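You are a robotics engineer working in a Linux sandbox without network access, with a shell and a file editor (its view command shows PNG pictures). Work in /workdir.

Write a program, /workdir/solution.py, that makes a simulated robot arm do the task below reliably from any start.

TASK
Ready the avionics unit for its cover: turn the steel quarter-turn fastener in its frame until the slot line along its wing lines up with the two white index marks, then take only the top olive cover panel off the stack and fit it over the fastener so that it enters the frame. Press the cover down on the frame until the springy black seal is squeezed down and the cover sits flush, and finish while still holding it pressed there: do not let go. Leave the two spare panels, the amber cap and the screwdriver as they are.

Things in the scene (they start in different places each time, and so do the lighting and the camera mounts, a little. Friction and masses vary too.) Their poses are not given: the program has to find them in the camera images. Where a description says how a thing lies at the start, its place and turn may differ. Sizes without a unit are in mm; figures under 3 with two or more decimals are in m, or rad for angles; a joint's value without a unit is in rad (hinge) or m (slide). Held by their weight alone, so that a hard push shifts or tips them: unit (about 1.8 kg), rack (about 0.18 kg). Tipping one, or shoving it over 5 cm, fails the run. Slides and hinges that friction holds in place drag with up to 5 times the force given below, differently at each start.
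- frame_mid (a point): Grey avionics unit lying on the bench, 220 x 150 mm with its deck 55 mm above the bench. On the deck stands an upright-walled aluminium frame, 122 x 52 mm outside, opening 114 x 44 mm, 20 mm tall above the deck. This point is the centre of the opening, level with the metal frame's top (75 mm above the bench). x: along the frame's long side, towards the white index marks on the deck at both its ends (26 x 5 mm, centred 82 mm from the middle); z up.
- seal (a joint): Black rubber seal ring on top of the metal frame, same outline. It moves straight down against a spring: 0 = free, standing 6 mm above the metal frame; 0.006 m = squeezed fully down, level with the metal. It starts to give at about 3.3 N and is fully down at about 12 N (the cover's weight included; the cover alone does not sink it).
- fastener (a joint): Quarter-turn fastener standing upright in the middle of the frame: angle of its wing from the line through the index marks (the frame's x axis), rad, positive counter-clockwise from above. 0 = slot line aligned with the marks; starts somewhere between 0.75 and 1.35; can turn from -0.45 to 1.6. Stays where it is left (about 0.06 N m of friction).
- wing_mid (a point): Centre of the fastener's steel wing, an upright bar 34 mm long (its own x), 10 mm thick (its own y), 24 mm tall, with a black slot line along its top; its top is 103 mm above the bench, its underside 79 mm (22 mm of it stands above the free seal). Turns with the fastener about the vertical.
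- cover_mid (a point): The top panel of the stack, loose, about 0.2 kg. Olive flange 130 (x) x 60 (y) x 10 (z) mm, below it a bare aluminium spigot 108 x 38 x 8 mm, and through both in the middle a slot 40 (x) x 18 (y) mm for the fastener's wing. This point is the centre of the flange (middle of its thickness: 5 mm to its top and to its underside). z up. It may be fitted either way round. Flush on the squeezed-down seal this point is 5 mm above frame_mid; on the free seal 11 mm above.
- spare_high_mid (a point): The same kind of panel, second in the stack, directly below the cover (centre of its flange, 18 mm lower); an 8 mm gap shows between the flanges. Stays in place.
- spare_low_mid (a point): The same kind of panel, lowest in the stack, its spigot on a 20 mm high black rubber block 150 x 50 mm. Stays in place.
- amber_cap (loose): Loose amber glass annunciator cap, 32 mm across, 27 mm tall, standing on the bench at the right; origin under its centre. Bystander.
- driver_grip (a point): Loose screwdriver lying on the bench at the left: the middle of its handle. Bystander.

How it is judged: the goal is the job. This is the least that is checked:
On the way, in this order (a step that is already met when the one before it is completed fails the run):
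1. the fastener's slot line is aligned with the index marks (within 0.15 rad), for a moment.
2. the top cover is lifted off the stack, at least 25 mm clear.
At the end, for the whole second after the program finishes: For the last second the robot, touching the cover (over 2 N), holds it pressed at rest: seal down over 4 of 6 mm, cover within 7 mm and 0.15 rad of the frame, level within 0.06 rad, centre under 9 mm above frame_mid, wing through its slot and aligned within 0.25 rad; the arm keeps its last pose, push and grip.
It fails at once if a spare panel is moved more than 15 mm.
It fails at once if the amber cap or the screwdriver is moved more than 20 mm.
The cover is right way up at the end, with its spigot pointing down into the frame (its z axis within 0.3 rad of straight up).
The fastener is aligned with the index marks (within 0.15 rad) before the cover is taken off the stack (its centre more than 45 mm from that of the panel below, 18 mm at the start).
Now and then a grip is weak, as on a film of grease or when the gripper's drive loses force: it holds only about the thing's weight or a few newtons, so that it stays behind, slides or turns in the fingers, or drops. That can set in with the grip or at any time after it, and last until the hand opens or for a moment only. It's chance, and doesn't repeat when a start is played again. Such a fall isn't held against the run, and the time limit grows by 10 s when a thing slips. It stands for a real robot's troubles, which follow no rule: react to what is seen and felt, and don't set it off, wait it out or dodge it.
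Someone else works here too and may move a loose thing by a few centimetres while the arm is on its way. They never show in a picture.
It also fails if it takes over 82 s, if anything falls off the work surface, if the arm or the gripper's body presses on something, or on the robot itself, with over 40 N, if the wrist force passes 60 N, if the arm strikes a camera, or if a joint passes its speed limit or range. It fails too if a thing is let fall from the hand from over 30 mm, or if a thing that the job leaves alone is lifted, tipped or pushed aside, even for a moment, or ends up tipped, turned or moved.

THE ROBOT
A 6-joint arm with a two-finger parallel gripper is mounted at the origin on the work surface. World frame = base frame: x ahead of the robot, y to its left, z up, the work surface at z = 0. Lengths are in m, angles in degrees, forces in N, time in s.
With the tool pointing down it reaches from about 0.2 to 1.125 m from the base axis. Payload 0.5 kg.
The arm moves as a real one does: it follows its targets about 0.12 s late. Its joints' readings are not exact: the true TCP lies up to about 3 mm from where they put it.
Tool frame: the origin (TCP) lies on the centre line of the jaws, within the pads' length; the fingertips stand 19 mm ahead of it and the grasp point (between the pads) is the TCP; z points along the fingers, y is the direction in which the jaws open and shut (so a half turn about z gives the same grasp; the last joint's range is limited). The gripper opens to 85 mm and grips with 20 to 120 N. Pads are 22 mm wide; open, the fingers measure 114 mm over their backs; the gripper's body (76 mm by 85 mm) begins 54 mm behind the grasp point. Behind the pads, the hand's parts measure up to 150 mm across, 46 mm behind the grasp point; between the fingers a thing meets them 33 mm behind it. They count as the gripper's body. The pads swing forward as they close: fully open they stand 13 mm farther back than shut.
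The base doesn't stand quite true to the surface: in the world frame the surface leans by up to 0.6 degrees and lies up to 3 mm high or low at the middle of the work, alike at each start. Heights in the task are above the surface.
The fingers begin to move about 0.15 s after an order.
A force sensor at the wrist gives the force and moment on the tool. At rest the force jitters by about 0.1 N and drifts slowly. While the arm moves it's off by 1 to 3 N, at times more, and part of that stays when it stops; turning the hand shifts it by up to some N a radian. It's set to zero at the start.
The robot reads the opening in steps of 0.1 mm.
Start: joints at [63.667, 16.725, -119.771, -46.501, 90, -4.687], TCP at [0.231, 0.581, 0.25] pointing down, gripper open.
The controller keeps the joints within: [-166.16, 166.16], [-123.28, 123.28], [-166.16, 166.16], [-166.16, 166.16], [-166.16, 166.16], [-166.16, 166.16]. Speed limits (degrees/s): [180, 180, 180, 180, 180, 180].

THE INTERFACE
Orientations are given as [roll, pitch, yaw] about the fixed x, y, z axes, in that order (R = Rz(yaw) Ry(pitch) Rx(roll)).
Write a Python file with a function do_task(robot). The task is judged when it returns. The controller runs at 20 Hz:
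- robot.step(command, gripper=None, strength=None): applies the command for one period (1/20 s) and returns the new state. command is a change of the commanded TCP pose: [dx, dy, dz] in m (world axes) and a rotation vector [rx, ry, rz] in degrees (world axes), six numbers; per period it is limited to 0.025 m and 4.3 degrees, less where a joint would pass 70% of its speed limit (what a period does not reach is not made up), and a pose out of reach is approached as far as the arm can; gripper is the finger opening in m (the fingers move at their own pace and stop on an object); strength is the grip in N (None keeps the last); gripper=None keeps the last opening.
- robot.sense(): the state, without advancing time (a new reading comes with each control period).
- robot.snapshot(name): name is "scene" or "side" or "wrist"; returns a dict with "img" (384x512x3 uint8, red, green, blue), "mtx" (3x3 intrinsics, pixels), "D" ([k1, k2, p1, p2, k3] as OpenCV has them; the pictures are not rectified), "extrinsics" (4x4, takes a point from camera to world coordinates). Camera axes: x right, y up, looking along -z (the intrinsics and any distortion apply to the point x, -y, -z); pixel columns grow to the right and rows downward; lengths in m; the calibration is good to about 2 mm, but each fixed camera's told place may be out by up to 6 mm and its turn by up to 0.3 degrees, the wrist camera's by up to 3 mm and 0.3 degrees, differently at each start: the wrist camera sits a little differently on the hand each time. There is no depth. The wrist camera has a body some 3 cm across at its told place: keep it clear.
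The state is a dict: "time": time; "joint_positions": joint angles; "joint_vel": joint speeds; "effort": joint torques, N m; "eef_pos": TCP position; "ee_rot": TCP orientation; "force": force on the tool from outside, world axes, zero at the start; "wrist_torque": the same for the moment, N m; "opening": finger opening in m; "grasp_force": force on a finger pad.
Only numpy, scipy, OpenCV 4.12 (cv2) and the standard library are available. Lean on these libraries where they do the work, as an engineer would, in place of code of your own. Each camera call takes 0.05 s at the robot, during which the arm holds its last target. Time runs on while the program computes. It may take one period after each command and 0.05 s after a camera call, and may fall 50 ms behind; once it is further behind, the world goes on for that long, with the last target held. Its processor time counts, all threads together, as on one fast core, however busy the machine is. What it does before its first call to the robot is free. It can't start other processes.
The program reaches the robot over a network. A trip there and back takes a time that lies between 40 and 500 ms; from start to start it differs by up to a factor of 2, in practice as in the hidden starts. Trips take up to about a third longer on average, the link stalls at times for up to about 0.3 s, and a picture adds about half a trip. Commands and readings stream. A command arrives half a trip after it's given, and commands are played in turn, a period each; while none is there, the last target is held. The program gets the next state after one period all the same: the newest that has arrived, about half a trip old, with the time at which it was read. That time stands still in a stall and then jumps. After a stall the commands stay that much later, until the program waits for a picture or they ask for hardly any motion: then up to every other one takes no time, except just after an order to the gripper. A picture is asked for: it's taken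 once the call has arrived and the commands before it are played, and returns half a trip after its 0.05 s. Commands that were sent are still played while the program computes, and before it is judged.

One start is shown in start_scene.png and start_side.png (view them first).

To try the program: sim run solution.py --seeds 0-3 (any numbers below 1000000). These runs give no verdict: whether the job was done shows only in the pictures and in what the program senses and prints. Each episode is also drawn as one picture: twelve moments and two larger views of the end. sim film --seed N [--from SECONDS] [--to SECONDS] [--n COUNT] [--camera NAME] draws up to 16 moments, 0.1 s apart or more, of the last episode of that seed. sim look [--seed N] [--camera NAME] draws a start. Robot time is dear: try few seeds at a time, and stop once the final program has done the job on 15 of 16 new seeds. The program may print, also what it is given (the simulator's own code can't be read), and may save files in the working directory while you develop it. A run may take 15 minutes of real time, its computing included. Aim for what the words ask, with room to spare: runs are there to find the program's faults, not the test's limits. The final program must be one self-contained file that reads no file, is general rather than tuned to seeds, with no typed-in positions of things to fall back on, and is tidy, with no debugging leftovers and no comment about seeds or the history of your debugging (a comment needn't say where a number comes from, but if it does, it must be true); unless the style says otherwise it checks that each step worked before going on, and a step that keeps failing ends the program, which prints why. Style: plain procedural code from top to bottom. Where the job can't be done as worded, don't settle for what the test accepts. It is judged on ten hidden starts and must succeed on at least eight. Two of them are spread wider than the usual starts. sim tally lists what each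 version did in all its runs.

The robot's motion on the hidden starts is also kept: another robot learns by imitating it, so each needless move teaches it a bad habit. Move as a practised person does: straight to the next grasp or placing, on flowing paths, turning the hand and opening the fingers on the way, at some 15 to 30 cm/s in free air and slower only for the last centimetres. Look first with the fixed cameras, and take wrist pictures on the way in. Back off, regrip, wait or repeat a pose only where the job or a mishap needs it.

View /workdir/start_scene.png

View /workdir/start_side.png

```bash
cd /workdir; ls -la; sim --help; sim run --help; sim look --help; sim film --help; nproc; python3 -c "import matplotlib; print(1)"
```

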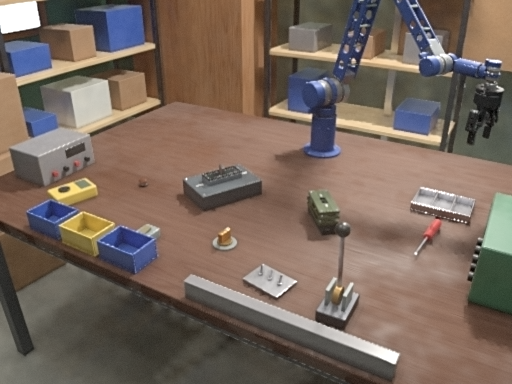

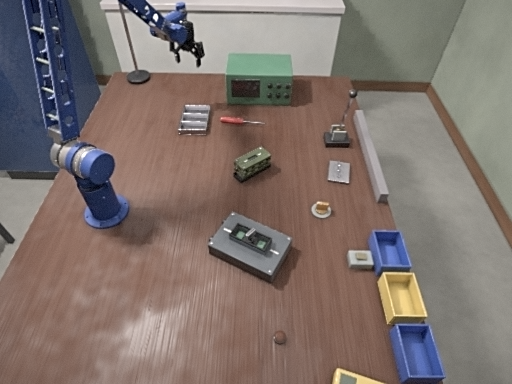

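```text
total 560
drwxr-xr-x  3 agent agent   4096 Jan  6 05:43 .
drwxr-xr-x 23 root  root    4096 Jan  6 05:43 ..
drwxr-xr-x  2 agent agent   4096 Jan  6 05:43 pics
-rw-r--r--  1 agent agent 283231 Jan  1  1970 start_scene.png
-rw-r--r--  1 agent agent 272194 Jan  1  1970 start_side.png
usage: sim [-h] {run,look,film,tally} ...

positional arguments:
  {run,look,film,tally}

options:
  -h, --help            show this help message and exit
usage: sim run [-h] [--seeds SEEDS] [--film] program

positional arguments:
  program

options:
  -h, --help     show this help message and exit
  --seeds SEEDS
  --film
usage: sim look [-h] [--seed SEED] [--camera CAMERA]

options:
  -h, --help       show this help message and exit
  --seed SEED
  --camera CAMERA
usage: sim film [-h] [--seed SEED] [--from START] [--to STOP] [--n N]
                [--camera CAMERA]

options:
  -h, --help       show this help message and exit
  --seed SEED
  --from START
  --to STOP
  --n N
  --camera CAMERA
4
Traceback (most recent call last):
  File "<string>", line 1, in <module>
    import matplotlib; print(1)
    ^^^^^^^^^^^^^^^^^
ModuleNotFoundError: No module named 'matplotlib'
```

```bash
cd /workdir; mkdir -p d; cat > p0.py <<'E'
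import numpy as np, pickle, time, os
def do_task(robot):
    s=robot.sense(); print(s)
    out={n:robot.snapshot(n) for n in ("scene","side","wrist")}
    out['state']=robot.sense()
    print(out['state']['time'])
    for n in ("scene","side","wrist"): print(n,{k:np.round(v,4).tolist() for k,v in out[n].items() if k!='img'})
    i=len([f for f in os.listdir('/workdir/d') if f.startswith('s')])
    pickle.dump(out,open('/workdir/d/s%d_%d.pkl'%(i,os.getpid()),'wb'))
E
sim run p0.py --seeds 0-1; ls d pics; sim look --seed 2 --camera side; sim tally
```

```text
seed 0: ran (2.24 s)
  peaks (forces smoothed over 0.04 s; joint_speed as a share of its limit): {'wrist_N': 0.05, 'joint_speed': 0.0}
  printed:
    {'time': 0.0, 'joint_positions': array([  63.66622823,   16.7692748 , -119.84589163,  -46.47030413,
             90.0002784 ,   -4.6896607 ]), 'joint_vel': array([ 0.03610251, -0.00311735, -0.10208474, -0.00990323, -0.07457732,
           -0.00380317]), 'effort': array([-5.53603212e-02, -2.28885840e+01,  9.18458337e+00, -1.75885475e+00,
           -3.26222304e-03,  2.93478016e-03]), 'eef_pos': array([0.23020747, 0.58025005, 0.24916908]), 'ee_rot': array([-1.79987879e+02,  1.44354552e-01,  6.83559038e+01]), 'force': array([0., 0., 0.]), 'wrist_torque': array([-3.97707729e-05, -5.59587480e-04,  3.38500286e-04]), 'grasp_force': 0.0, 'opening': 0.085344}
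    0.8583
    scene {'mtx': [[472.2133, 0.0, 252.3233], [0.0, 472.2133, 188.0081], [0.0, 0.0, 1.0]], 'D': [-0.0955, 0.0, 0.0, 0.0, 0.0], 'extrinsics': [[-0.4897, -0.4069, 0.7712, 1.6358], [0.8718, -0.2448, 0.4244, 0.6389], [0.0161, 0.8801, 0.4745, 0.7674], [0.0, 0.0, 0.0, 1.0]]}
    side {'mtx': [[348.1834, 0.0, 253.3638], [0.0, 348.1834, 195.3793], [0.0, 0.0, 1.0]], 'D': [-0.0246, 0.0, 0.0, 0.0, 0.0], 'extrinsics': [[1.0, -0.004, -0.0019, 0.5201], [0.0017, 0.7489, -0.6627, -0.7509], [0.0041, 0.6627, 0.7489, 0.9292], [0.0, 0.0, 0.0, 1.0]]}
    wrist {'mtx': [[356.1779, 0.0, 255.8996], [0.0, 356.1779, 193.2257], [0.0, 0.0, 1.0]], 'D': [-0.0841, 0.0, 0.0, 0.0, 0.0], 'extrinsics': [[0.9297, 0.3519, 0.1089, 0.279], [-0.3684, 0.8879, 0.2755, 0.641], [0.0002, -0.2963, 0.9551, 0.3718], [0.0, 0.0, 0.0, 1.0]]}
seed 1: ran (2.14 s)
  peaks (forces smoothed over 0.04 s; joint_speed as a share of its limit): {'wrist_N': 0.05, 'joint_speed': 0.0}
  printed:
    {'time': 0.0, 'joint_positions': array([  63.66756381,   16.77049879, -119.84775421,  -46.47163356,
             90.00065569,   -4.68612802]), 'joint_vel': array([-0.02086022,  0.03703741, -0.08993557,  0.02095131,  0.08393218,
            0.06807072]), 'effort': array([-5.37676537e-02, -2.28982149e+01,  9.18821839e+00, -1.75776404e+00,
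            4.85365596e-03,  6.83637989e-03]), 'eef_pos': array([0.23018727, 0.58024479, 0.24914419]), 'ee_rot': array([-1.79987368e+02,  1.46075754e-01,  6.83537071e+01]), 'force': array([0., 0., 0.]), 'wrist_torque': array([0.00648594, 0.00432371, 0.00244397]), 'grasp_force': 0.0, 'opening': 0.085344}
    0.7583
    scene {'mtx': [[472.2133, 0.0, 252.3233], [0.0, 472.2133, 188.0081], [0.0, 0.0, 1.0]], 'D': [-0.0955, 0.0, 0.0, 0.0, 0.0], 'extrinsics': [[-0.4721, -0.4012, 0.7849, 1.6386], [0.8814, -0.2306, 0.4123, 0.6178], [0.0156, 0.8865, 0.4625, 0.7289], [0.0, 0.0, 0.0, 1.0]]}
    side {'mtx': [[348.1834, 0.0, 253.3638], [0.0, 348.1834, 195.3793], [0.0, 0.0, 1.0]], 'D': [-0.0246, 0.0, 0.0, 0.0, 0.0], 'extrinsics': [[0.9995, 0.0318, -0.0009, 0.5197], [-0.0246, 0.7557, -0.6544, -0.7367], [-0.0201, 0.6541, 0.7561, 0.9437], [0.0, 0.0, 0.0, 1.0]]}
    wrist {'mtx': [[356.1779, 0.0, 255.8996], [0.0, 356.1779, 193.2257], [0.0, 0.0, 1.0]], 'D': [-0.0841, 0.0, 0.0, 0.0, 0.0], 'extrinsics': [[0.9297, 0.3519, 0.1089, 0.279], [-0.3684, 0.8879, 0.2755, 0.641], [0.0002, -0.2963, 0.9551, 0.3718], [0.0, 0.0, 0.0, 1.0]]}
2 run
d:
s0_869.pkl
s1_867.pkl

pics:
picture: /workdir/pics/look_1.png
version 1, p0.py: 2 runs, on seeds 0-1; peak wrist force 0 N, highest fall 0 mm, largest shift of a thing to be left alone 0 mm
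The program as it stands hasn't run.
```

```bash
cd /workdir; rm d/*; cat > p0.py <<'E'
import numpy as np, pickle
def do_task(robot):
    out={n:robot.snapshot(n) for n in ("scene","side","wrist")}
    out['state']=robot.sense()
    key='%d'%abs(out['side']['extrinsics'][0,3]*1e6)
    print(key,out['state']['time'])
    pickle.dump(out,open('/workdir/d/s%s.pkl'%key,'wb'))
E
sim run p0.py --seeds 0-11 | grep -v peaks | grep -v printed | tee log0; python3 - <<'E'
import re,os
t=open('/workdir/log0').read()
for s,k in re.findall(r'seed (\d+):.*\n\s+(\d+)',t): os.rename(f'/workdir/d/s{k}.pkl',f'/workdir/d/start{s}.pkl')
import pickle,cv2,numpy as np
for n in ('scene','side','wrist'):
    ims=[pickle.load(open(f'/workdir/d/start{s}.pkl','rb'))[n]['img'][:,:,::-1] for s in range(12)]
    cv2.imwrite(f'/workdir/pics/all_{n}.png',np.vstack([np.hstack(ims[i:i+4]) for i in (0,4,8)]))
E
```

View /workdir/pics/all_side.png

View /workdir/pics/all_scene.png

View /workdir/pics/all_wrist.png

```text
seed 0: ran (2.24 s)
    520092 0.8583
seed 1: ran (2.14 s)
    519676 0.7583
seed 2: ran (2.35 s)
    515974 0.9583
seed 3: ran (1.92 s)
    499640 0.5583
seed 4: ran (1.95 s)
    535325 0.5917
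seed 5: ran (1.92 s)
    502707 0.5667
seed 6: ran (2.24 s)
    520259 0.8583
seed 7: ran (2.32 s)
    501675 0.925
seed 8: ran (2.07 s)
    534732 0.7083
seed 9: ran (1.91 s)
    533232 0.5583
seed 10: ran (1.91 s)
    537202 0.55
seed 11: ran (2.07 s)
    526886 0.7083
12 run
```

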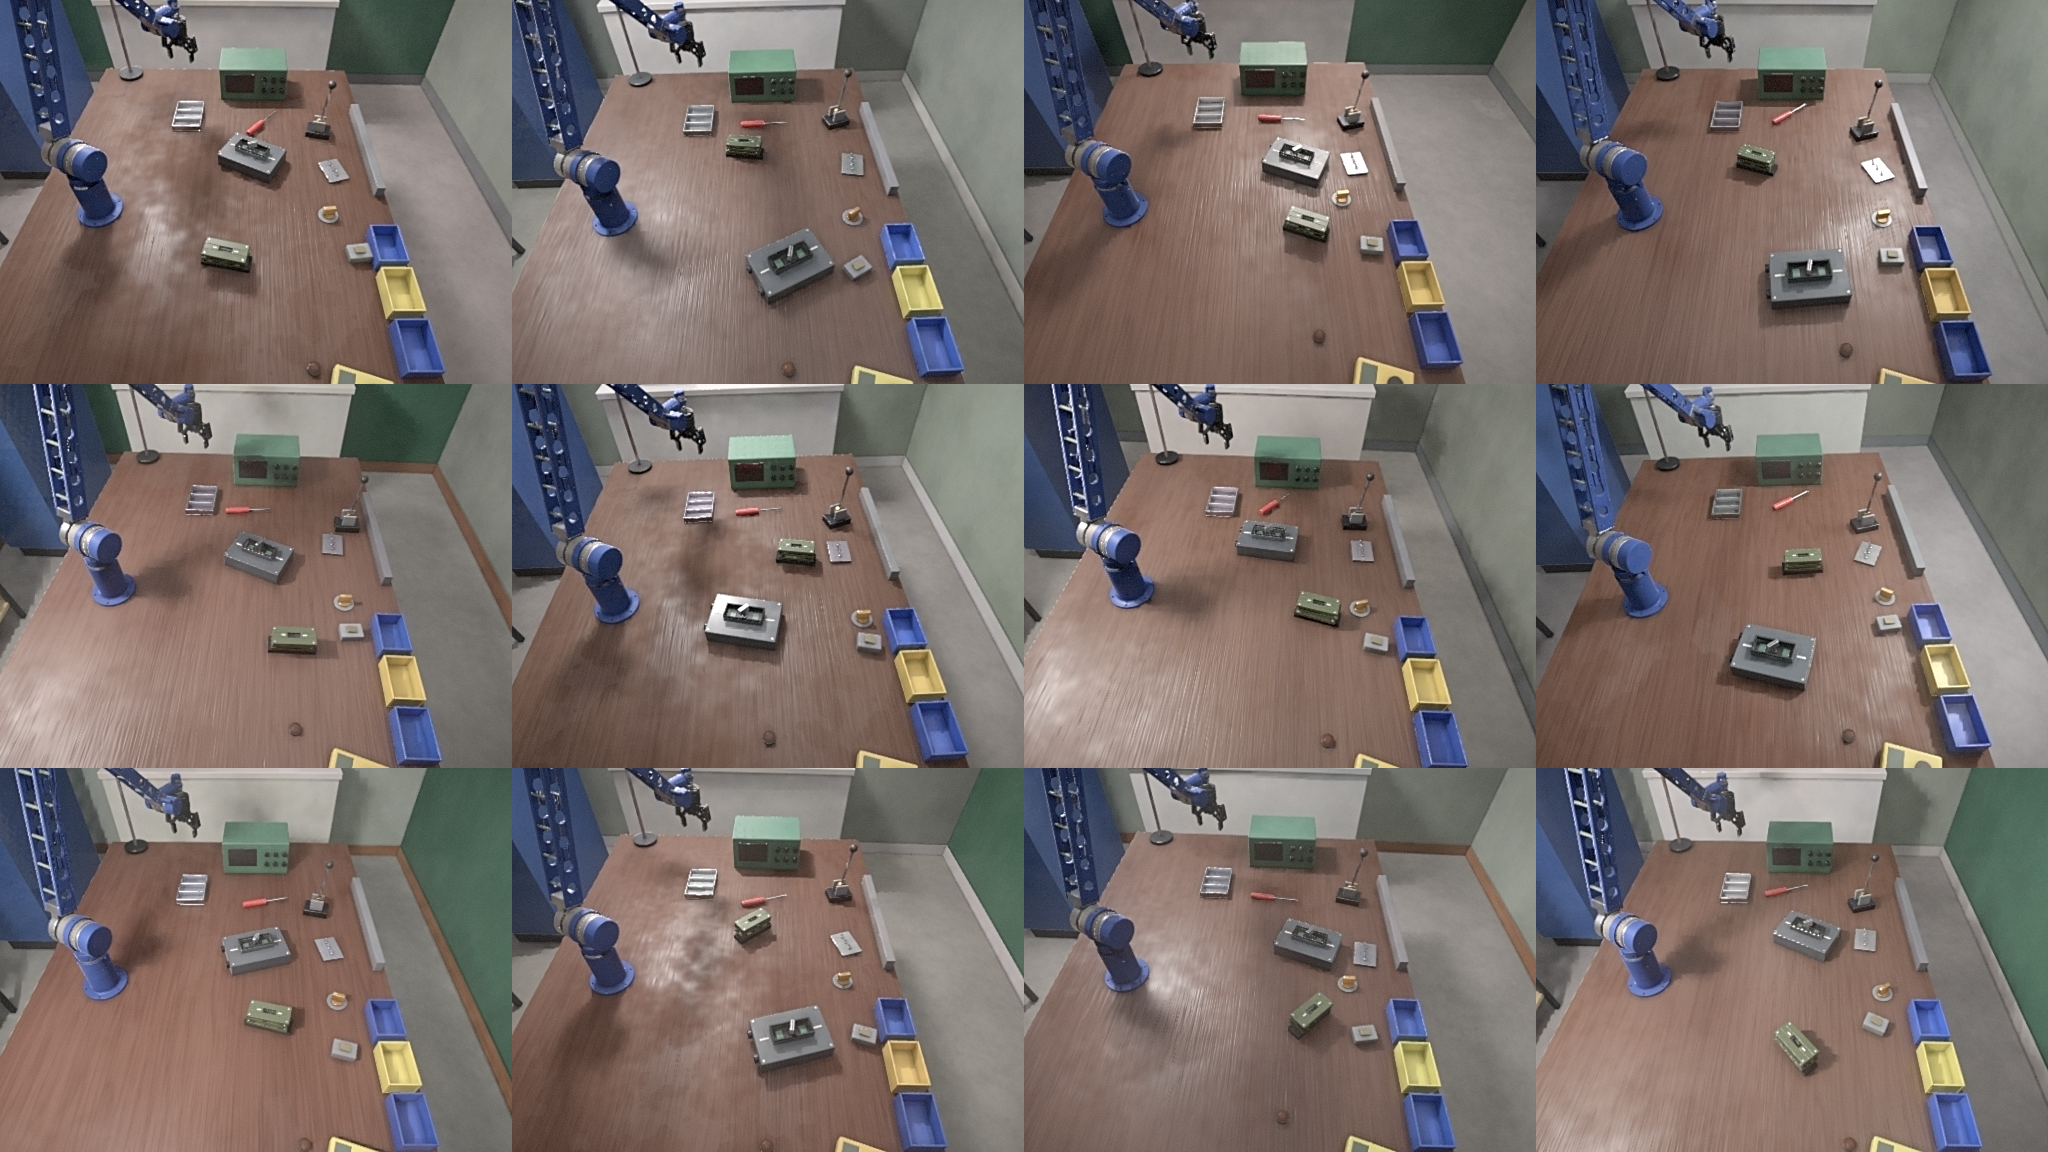

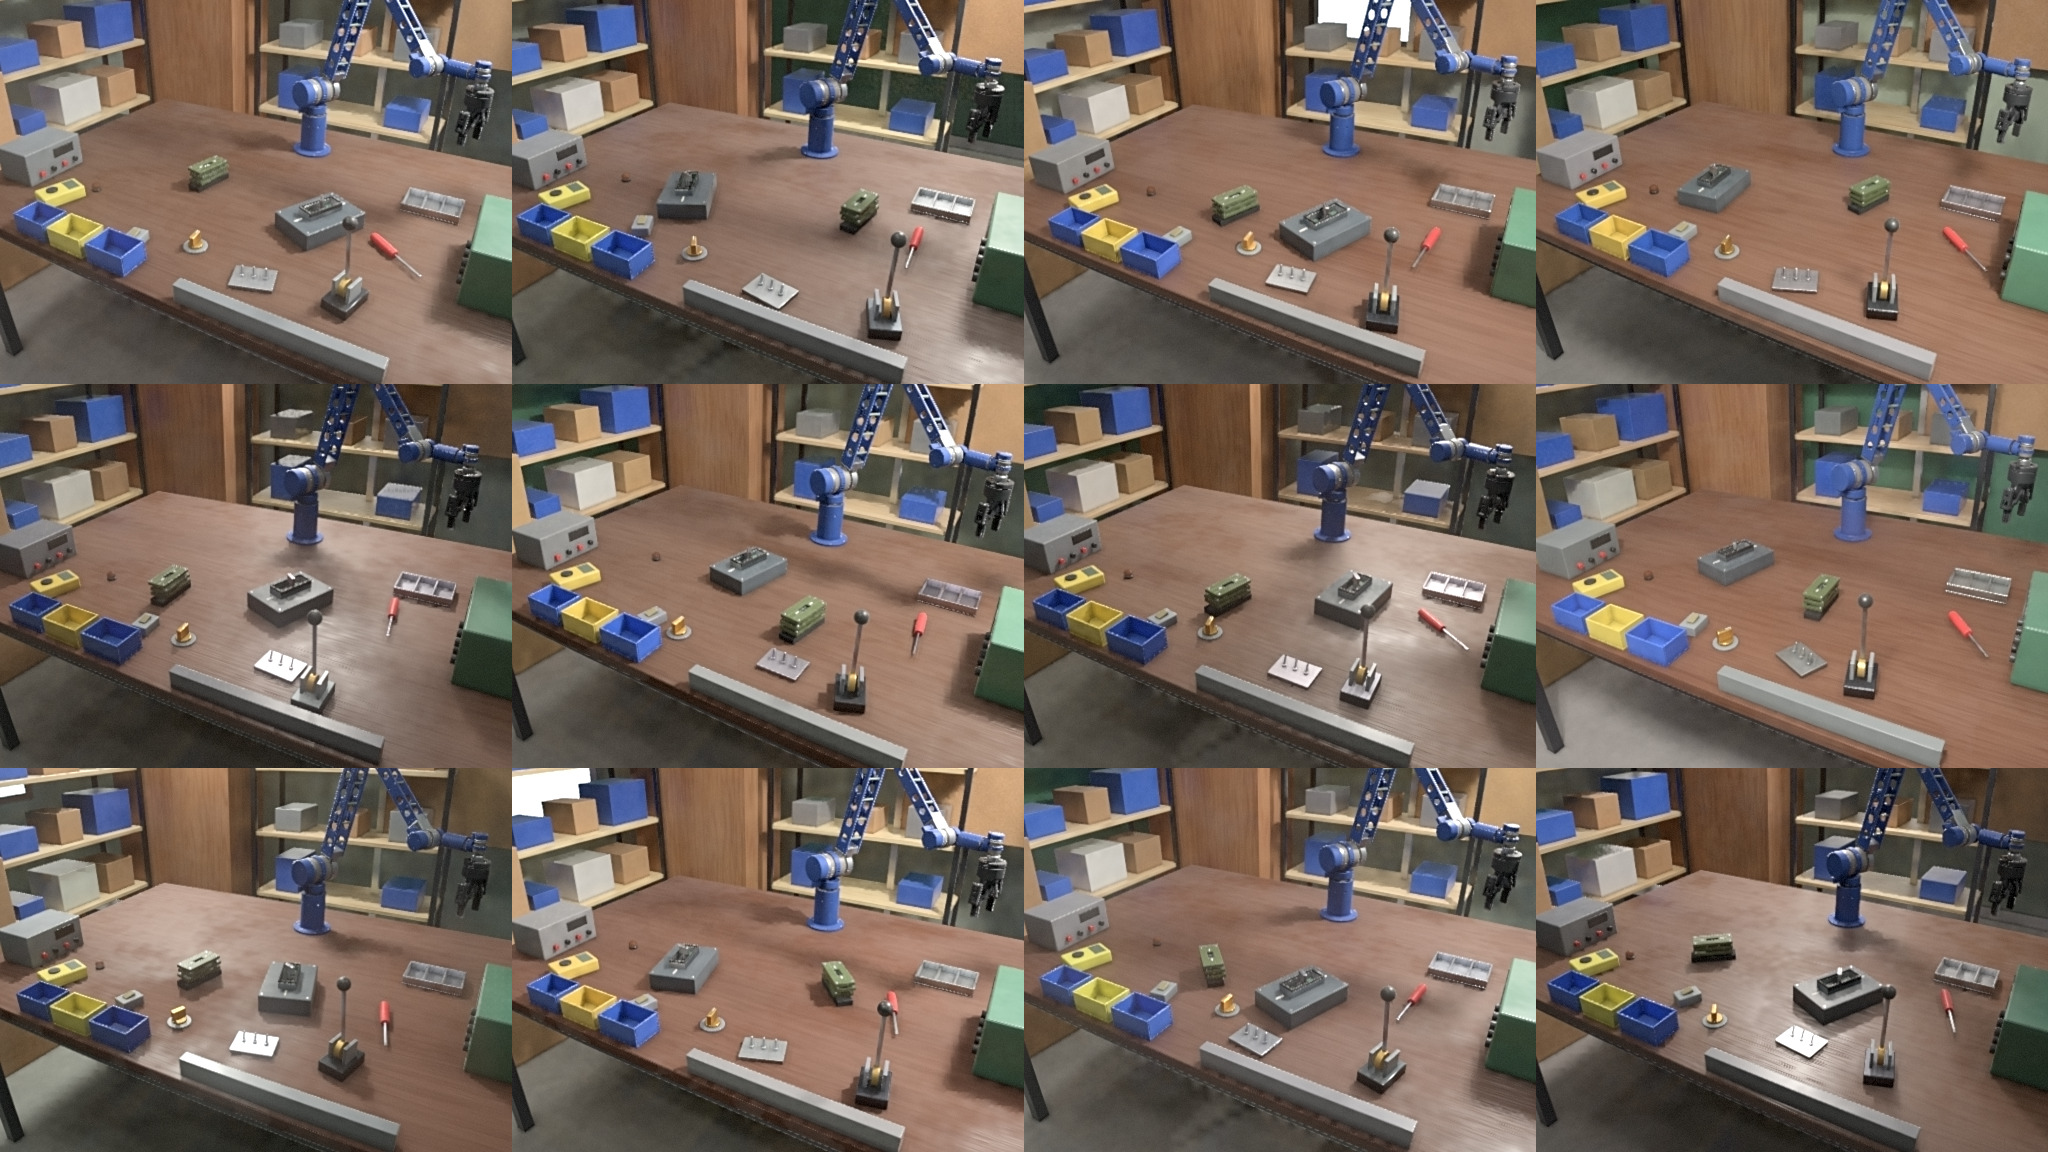

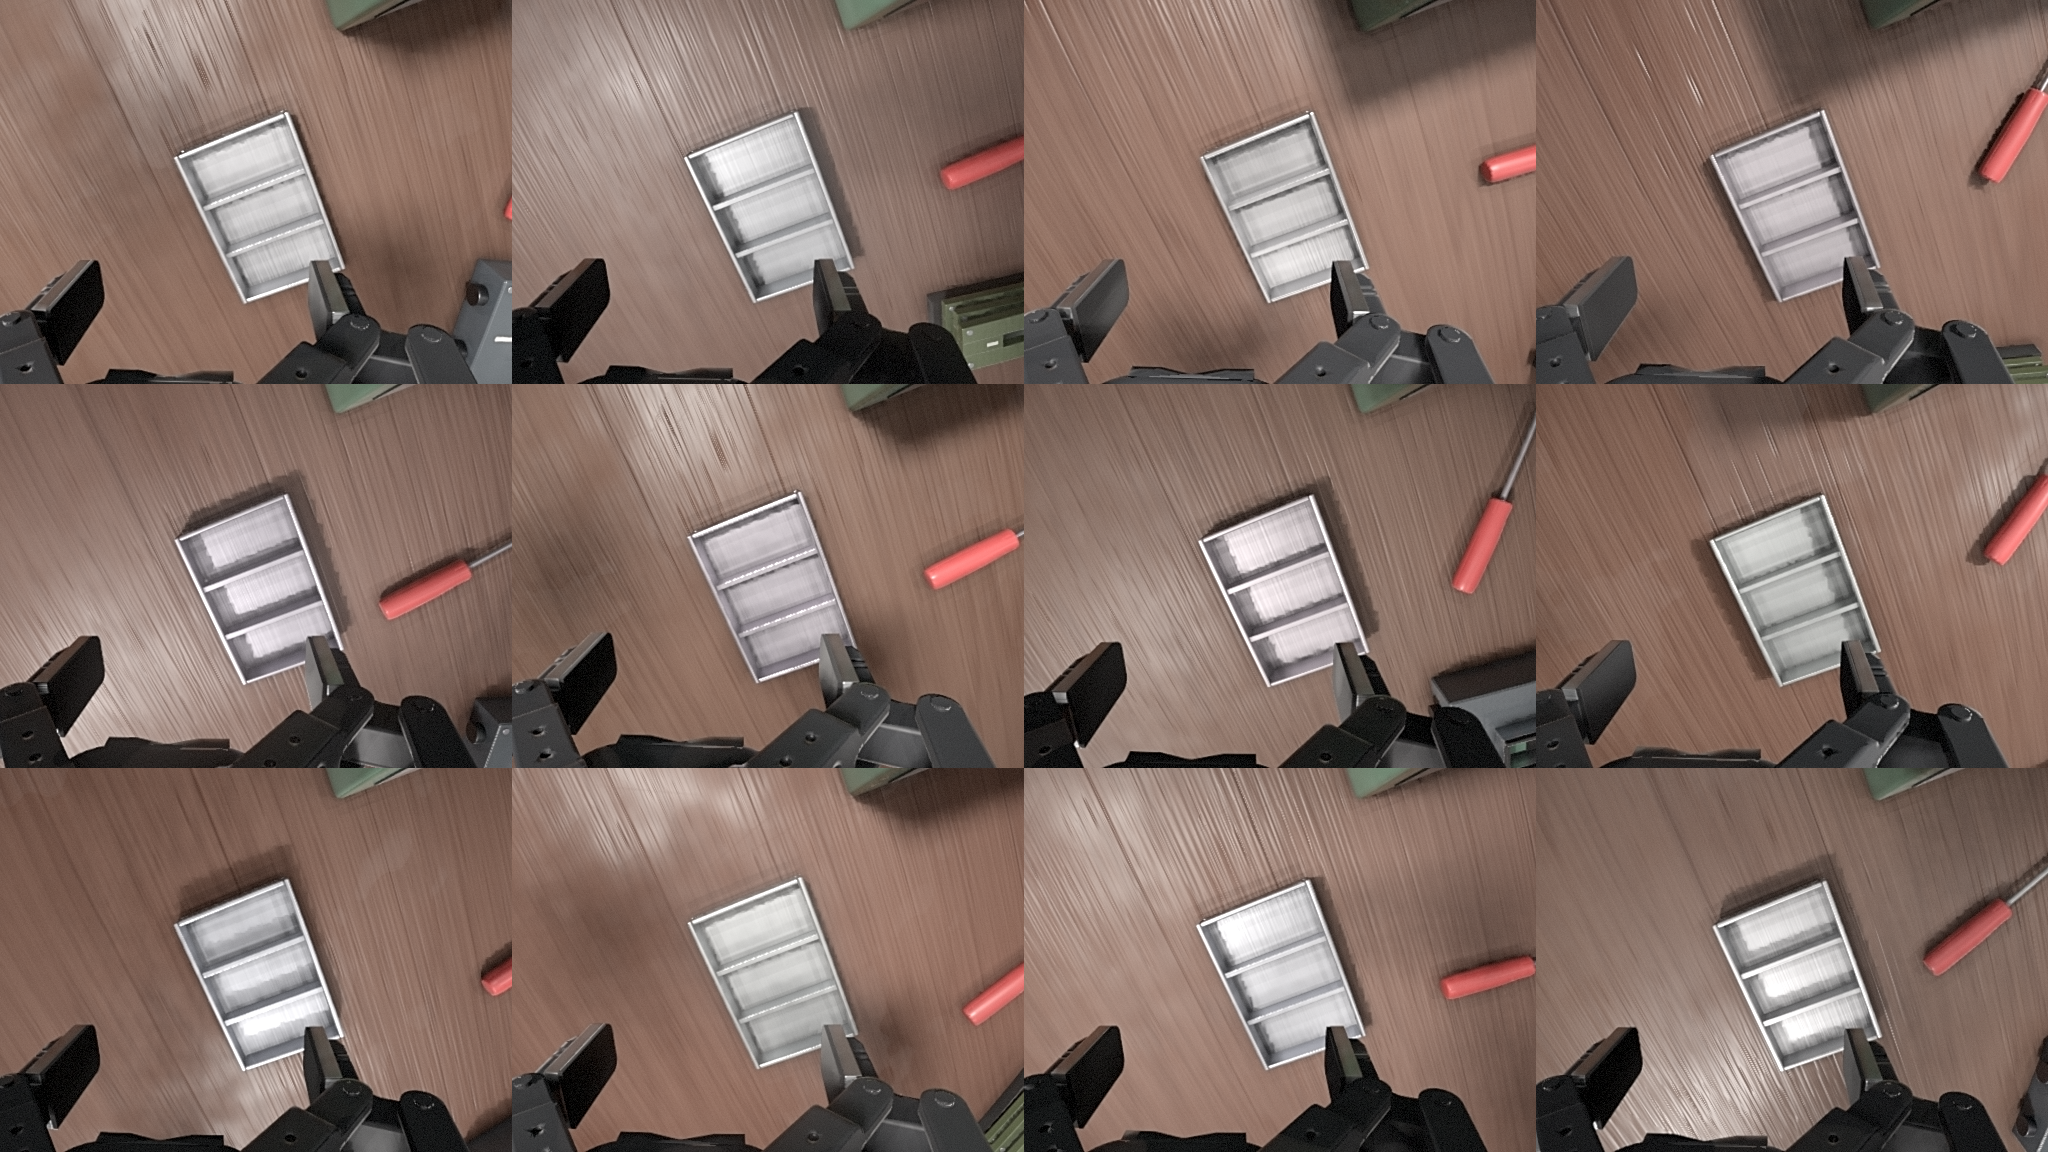

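```bash
cd /workdir; cat > v.py <<'E'
import numpy as np, cv2, pickle
def project(shot,P):
    T=shot['extrinsics']; c=(np.asarray(P)-T[:3,3])@T[:3,:3]
    x=c[...,0]/-c[...,2]; y=c[...,1]/c[...,2]
    r=x*x+y*y; D=shot['D']; f=1+r*(D[0]+r*(D[1]+r*D[4])); K=shot['mtx']
    return np.stack([K[0][0]*x*f+K[0][2],K[1][1]*y*f+K[1][2]],-1)
def ortho(shot,z,x0,x1,y0,y1,res):
    X,Y=np.meshgrid(np.arange(x0,x1,res),np.arange(y1,y0,-res))
    uv=project(shot,np.stack([X,Y,X*0+z],-1)).astype('f4')
    return cv2.remap(shot['img'],uv,None,cv2.INTER_CUBIC)
E
python3 - <<'E'
from v import *
for n in ('side','scene'):
  ims=[ortho(pickle.load(open(f'/workdir/d/start{s}.pkl','rb'))[n],.065,.25,.95,-.45,.55,.002)[:,:,::-1] for s in range(12)]
  cv2.imwrite(f'pics/o_{n}.png',np.vstack([np.hstack(ims[i:i+6]) for i in (0,6)]))
E
```

View /workdir/pics/o_side.png

View /workdir/pics/o_scene.png

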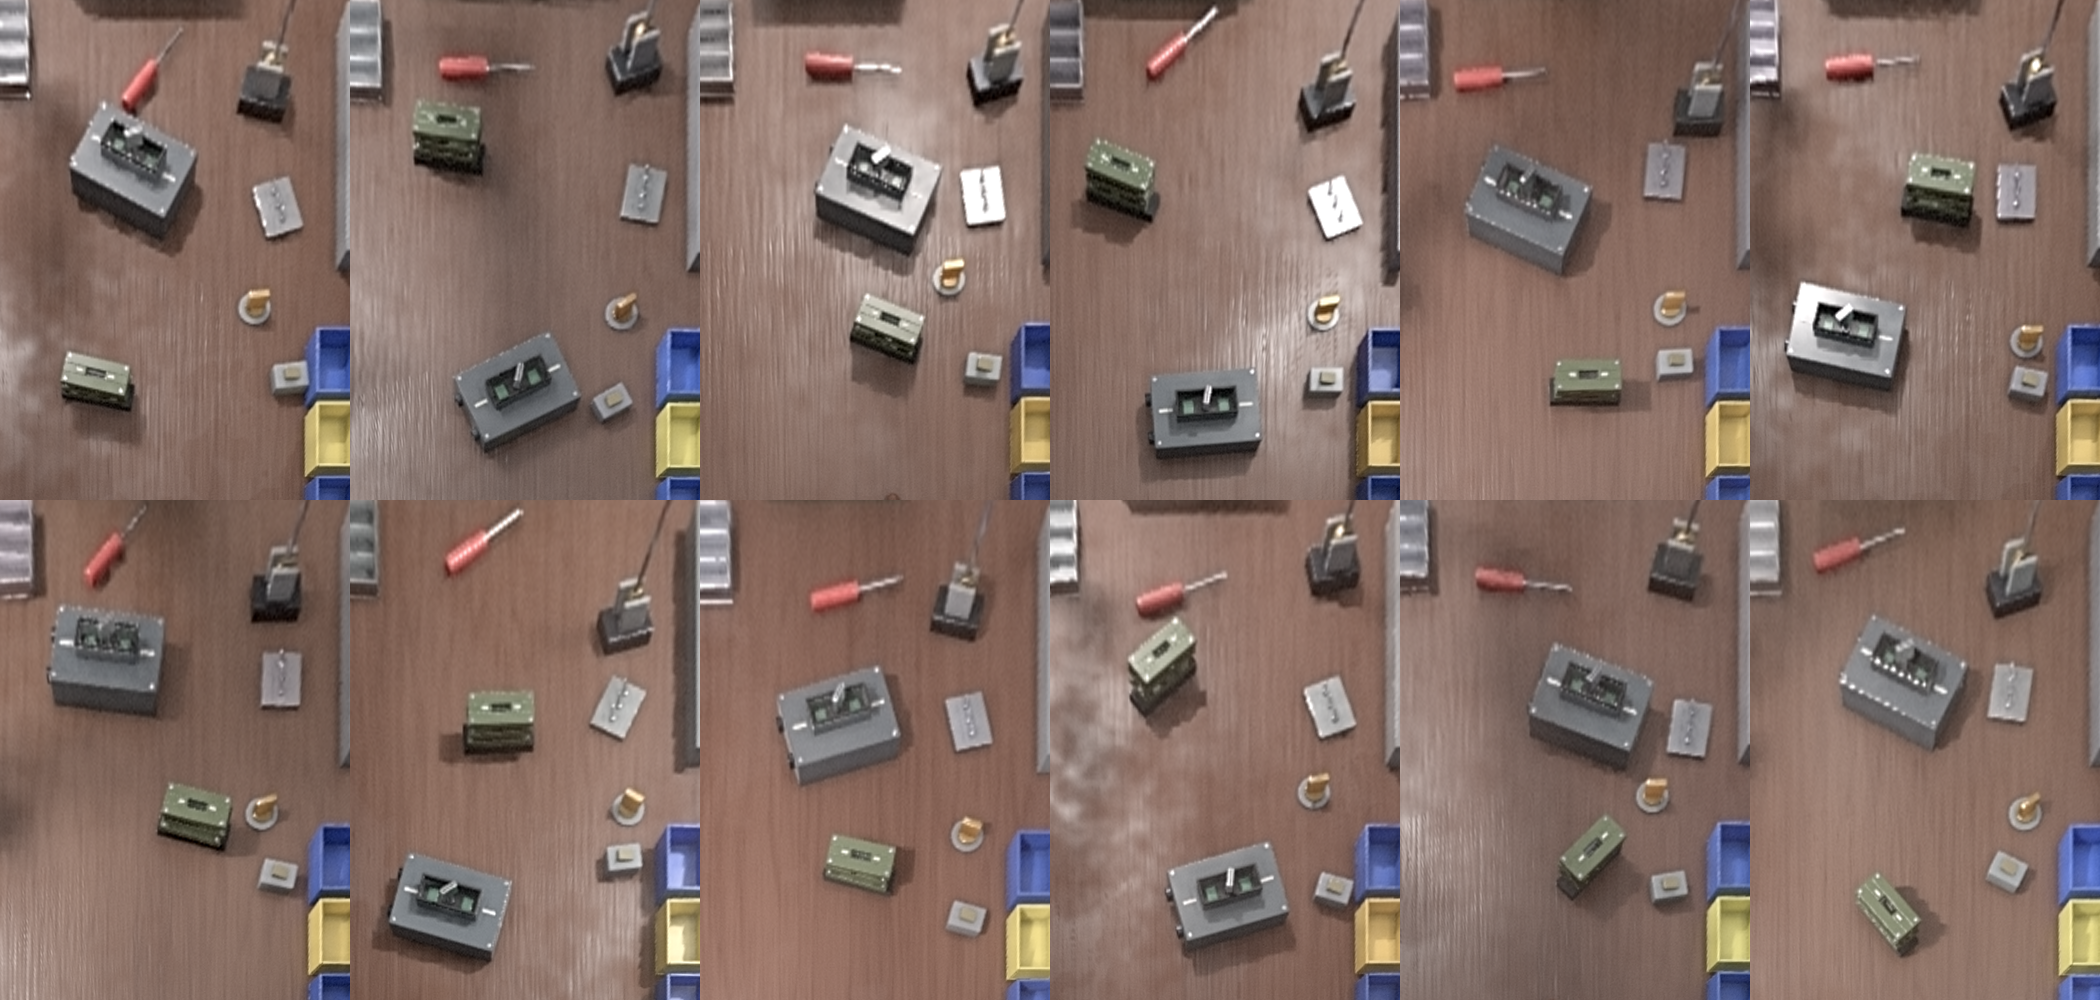

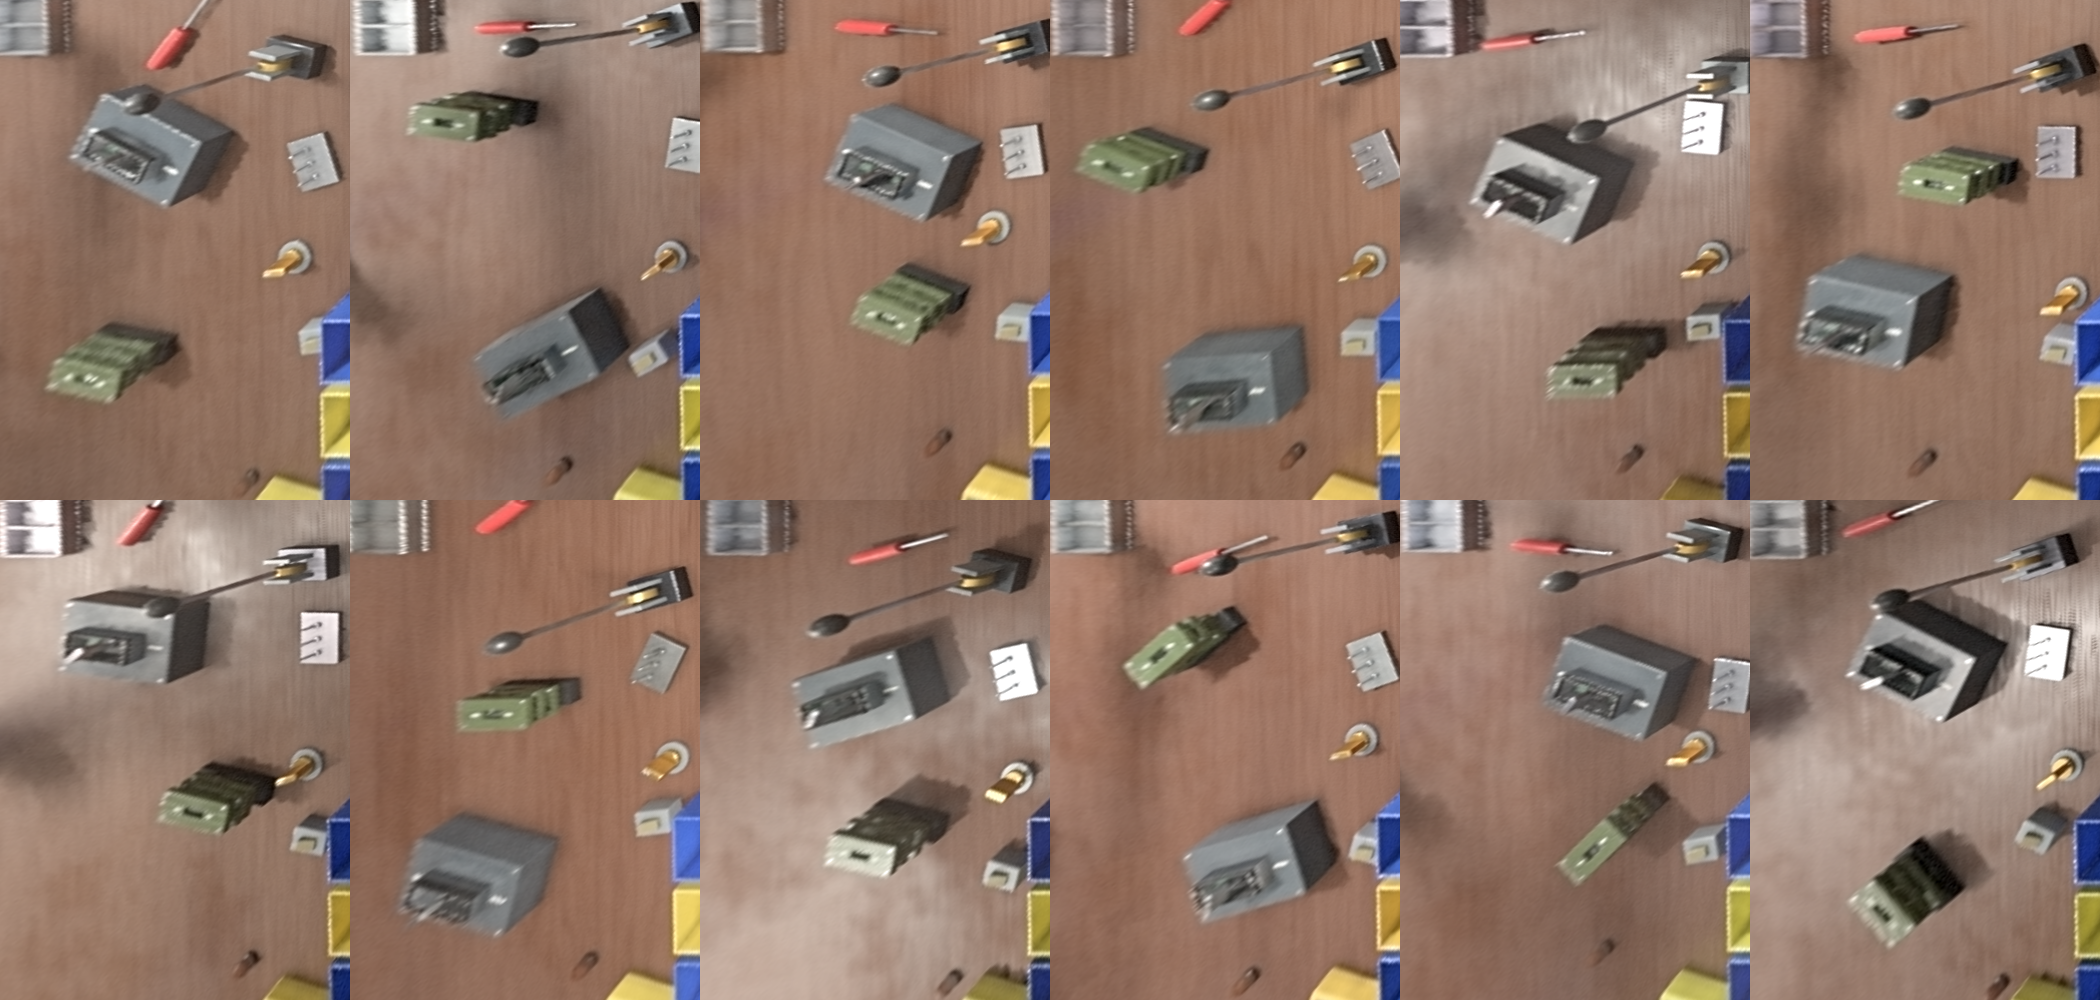

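```bash
cd /workdir; cat >> v.py <<'E'
def colour_maps(img):
    f=cv2.GaussianBlur(img.astype('f4'),(0,0),1.0)+12
    r,g,b=np.moveaxis(np.log(f),2,0)
    ramp=lambda v,a,c: np.clip((v-a)/(c-a),0,1)
    notred=ramp(r-g,.09,.02)
    olive=notred*ramp(g-b,.03,.12)*ramp(g-r,.25,.17)
    grey=notred*ramp(g-b,.14,.06)*ramp(b-r,.35,.22)
    return np.dstack([grey,olive,olive*0]).astype('f4')
def rect(size,yaw,n,res):
    g=(np.arange(n)-n//2)*res; X,Y=np.meshgrid(g,g)
    u=X*np.cos(yaw)+Y*np.sin(yaw); v=-X*np.sin(yaw)+Y*np.cos(yaw)
    return (np.clip((size[0]/2-abs(u))/res+.5,0,1)*np.clip((size[1]/2-abs(v))/res+.5,0,1)).astype('f4')
def coarse(shots,ch,size,z,dbg=None):
    res=.004; xs=np.arange(.15,1.05,res); ys=np.arange(-.6,.6,res); X,Y=np.meshgrid(xs,ys)
    P=np.stack([X,Y,X*0+z],-1)
    m=np.min([cv2.remap(colour_maps(s['img'])[...,ch],project(s,P).astype('f4'),None,cv2.INTER_LINEAR) for s in shots],0)
    if dbg is not None: dbg.append(m)
    best=(-9,)
    n=int((np.hypot(*size)+.04)/res)|1
    for yaw in np.radians(np.arange(-90,90,5)):
        a=rect(size,yaw,n,res); b=rect(np.add(size,.04),yaw,n,res)-a
        sc=cv2.filter2D(m,-1,a/a.sum()-b/b.sum())
        _,v,_,(i,j)=cv2.minMaxLoc(sc)
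        if v>best[0]: best=(v,xs[i],ys[j],yaw)
    return best
E
python3 - <<'E'
from v import *
import time
A=[];B=[]
for s in range(12):
    d=pickle.load(open(f'/workdir/d/start{s}.pkl','rb')); sh=[d['side'],d['scene']]
    t=time.time();u=coarse(sh,0,(.22,.15),.055,A);c=coarse(sh,1,(.13,.06),.074,B)
    print(s,np.round(u,3),np.round(c,3),time.time()-t)
ims=[np.dstack([a,b,b*0+a])[::-1]*255 for a,b in zip(A,B)]
cv2.imwrite('pics/m.png',np.vstack([np.hstack(ims[i:i+6]) for i in (0,6)]))
from scipy.spatial.transform import Rotation as R
st=d['state'];Rm=R.from_euler('xyz',st['ee_rot'],degrees=True).as_matrix()
E=d['wrist']['extrinsics'];print(Rm.T@(E[:3,3]-st['eef_pos']),Rm.T@E[:3,:3])
E
```

View /workdir/pics/m.png

```text
0 [ 0.882  0.514  0.24  -0.524] [ 0.549  0.442 -0.204 -0.175] 0.5549952983856201
1 [ 0.693  0.602 -0.2    0.436] [ 0.713  0.45   0.304 -0.175] 0.5334968566894531
2 [ 0.819  0.614  0.212 -0.436] [ 0.281  0.634 -0.084 -0.349] 0.6070239543914795
3 [ 0.703  0.57  -0.248  0.087] [ 0.761  0.394  0.216 -0.349] 0.5931534767150879
4 [ 0.751  0.506  0.16  -0.436] [ 0.744  0.626 -0.204  0.   ] 0.5897643566131592
5 [ 0.87   0.446 -0.1   -0.262] [ 0.755  0.63   0.188 -0.175] 0.6496036052703857
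6 [ 0.82   0.462  0.26  -0.087] [ 0.791  0.646 -0.064 -0.262] 0.5820431709289551
7 [ 0.754  0.454 -0.244 -0.262] [0.82  0.55  0.128 0.   ] 0.6200933456420898
8 [0.753 0.53  0.136 0.262] [ 0.37   0.574 -0.164 -0.175] 0.6361422538757324
9 [ 0.673  0.61  -0.216  0.262] [0.621 0.478 0.24  0.698] 0.6760504245758057
10 [ 0.835  0.642  0.168 -0.349] [ 0.738  0.642 -0.148  0.785] 0.5973505973815918
11 [ 0.845  0.558  0.212 -0.436] [ 0.735  0.526 -0.264 -0.785] 0.619013786315918
[ 0.07415454  0.02294956 -0.12282704] [[ 5.33037304e-04  9.55858254e-01  2.93827694e-01]
 [ 9.99999748e-01 -3.71752330e-04 -6.04757958e-04]
 [-4.68831757e-04  2.93827942e-01 -9.55858212e-01]]
[ WARN:0@7.352] global loadsave.cpp:1063 imwrite_ Unsupported depth image for selected encoder is fallbacked to CV_8U.
```

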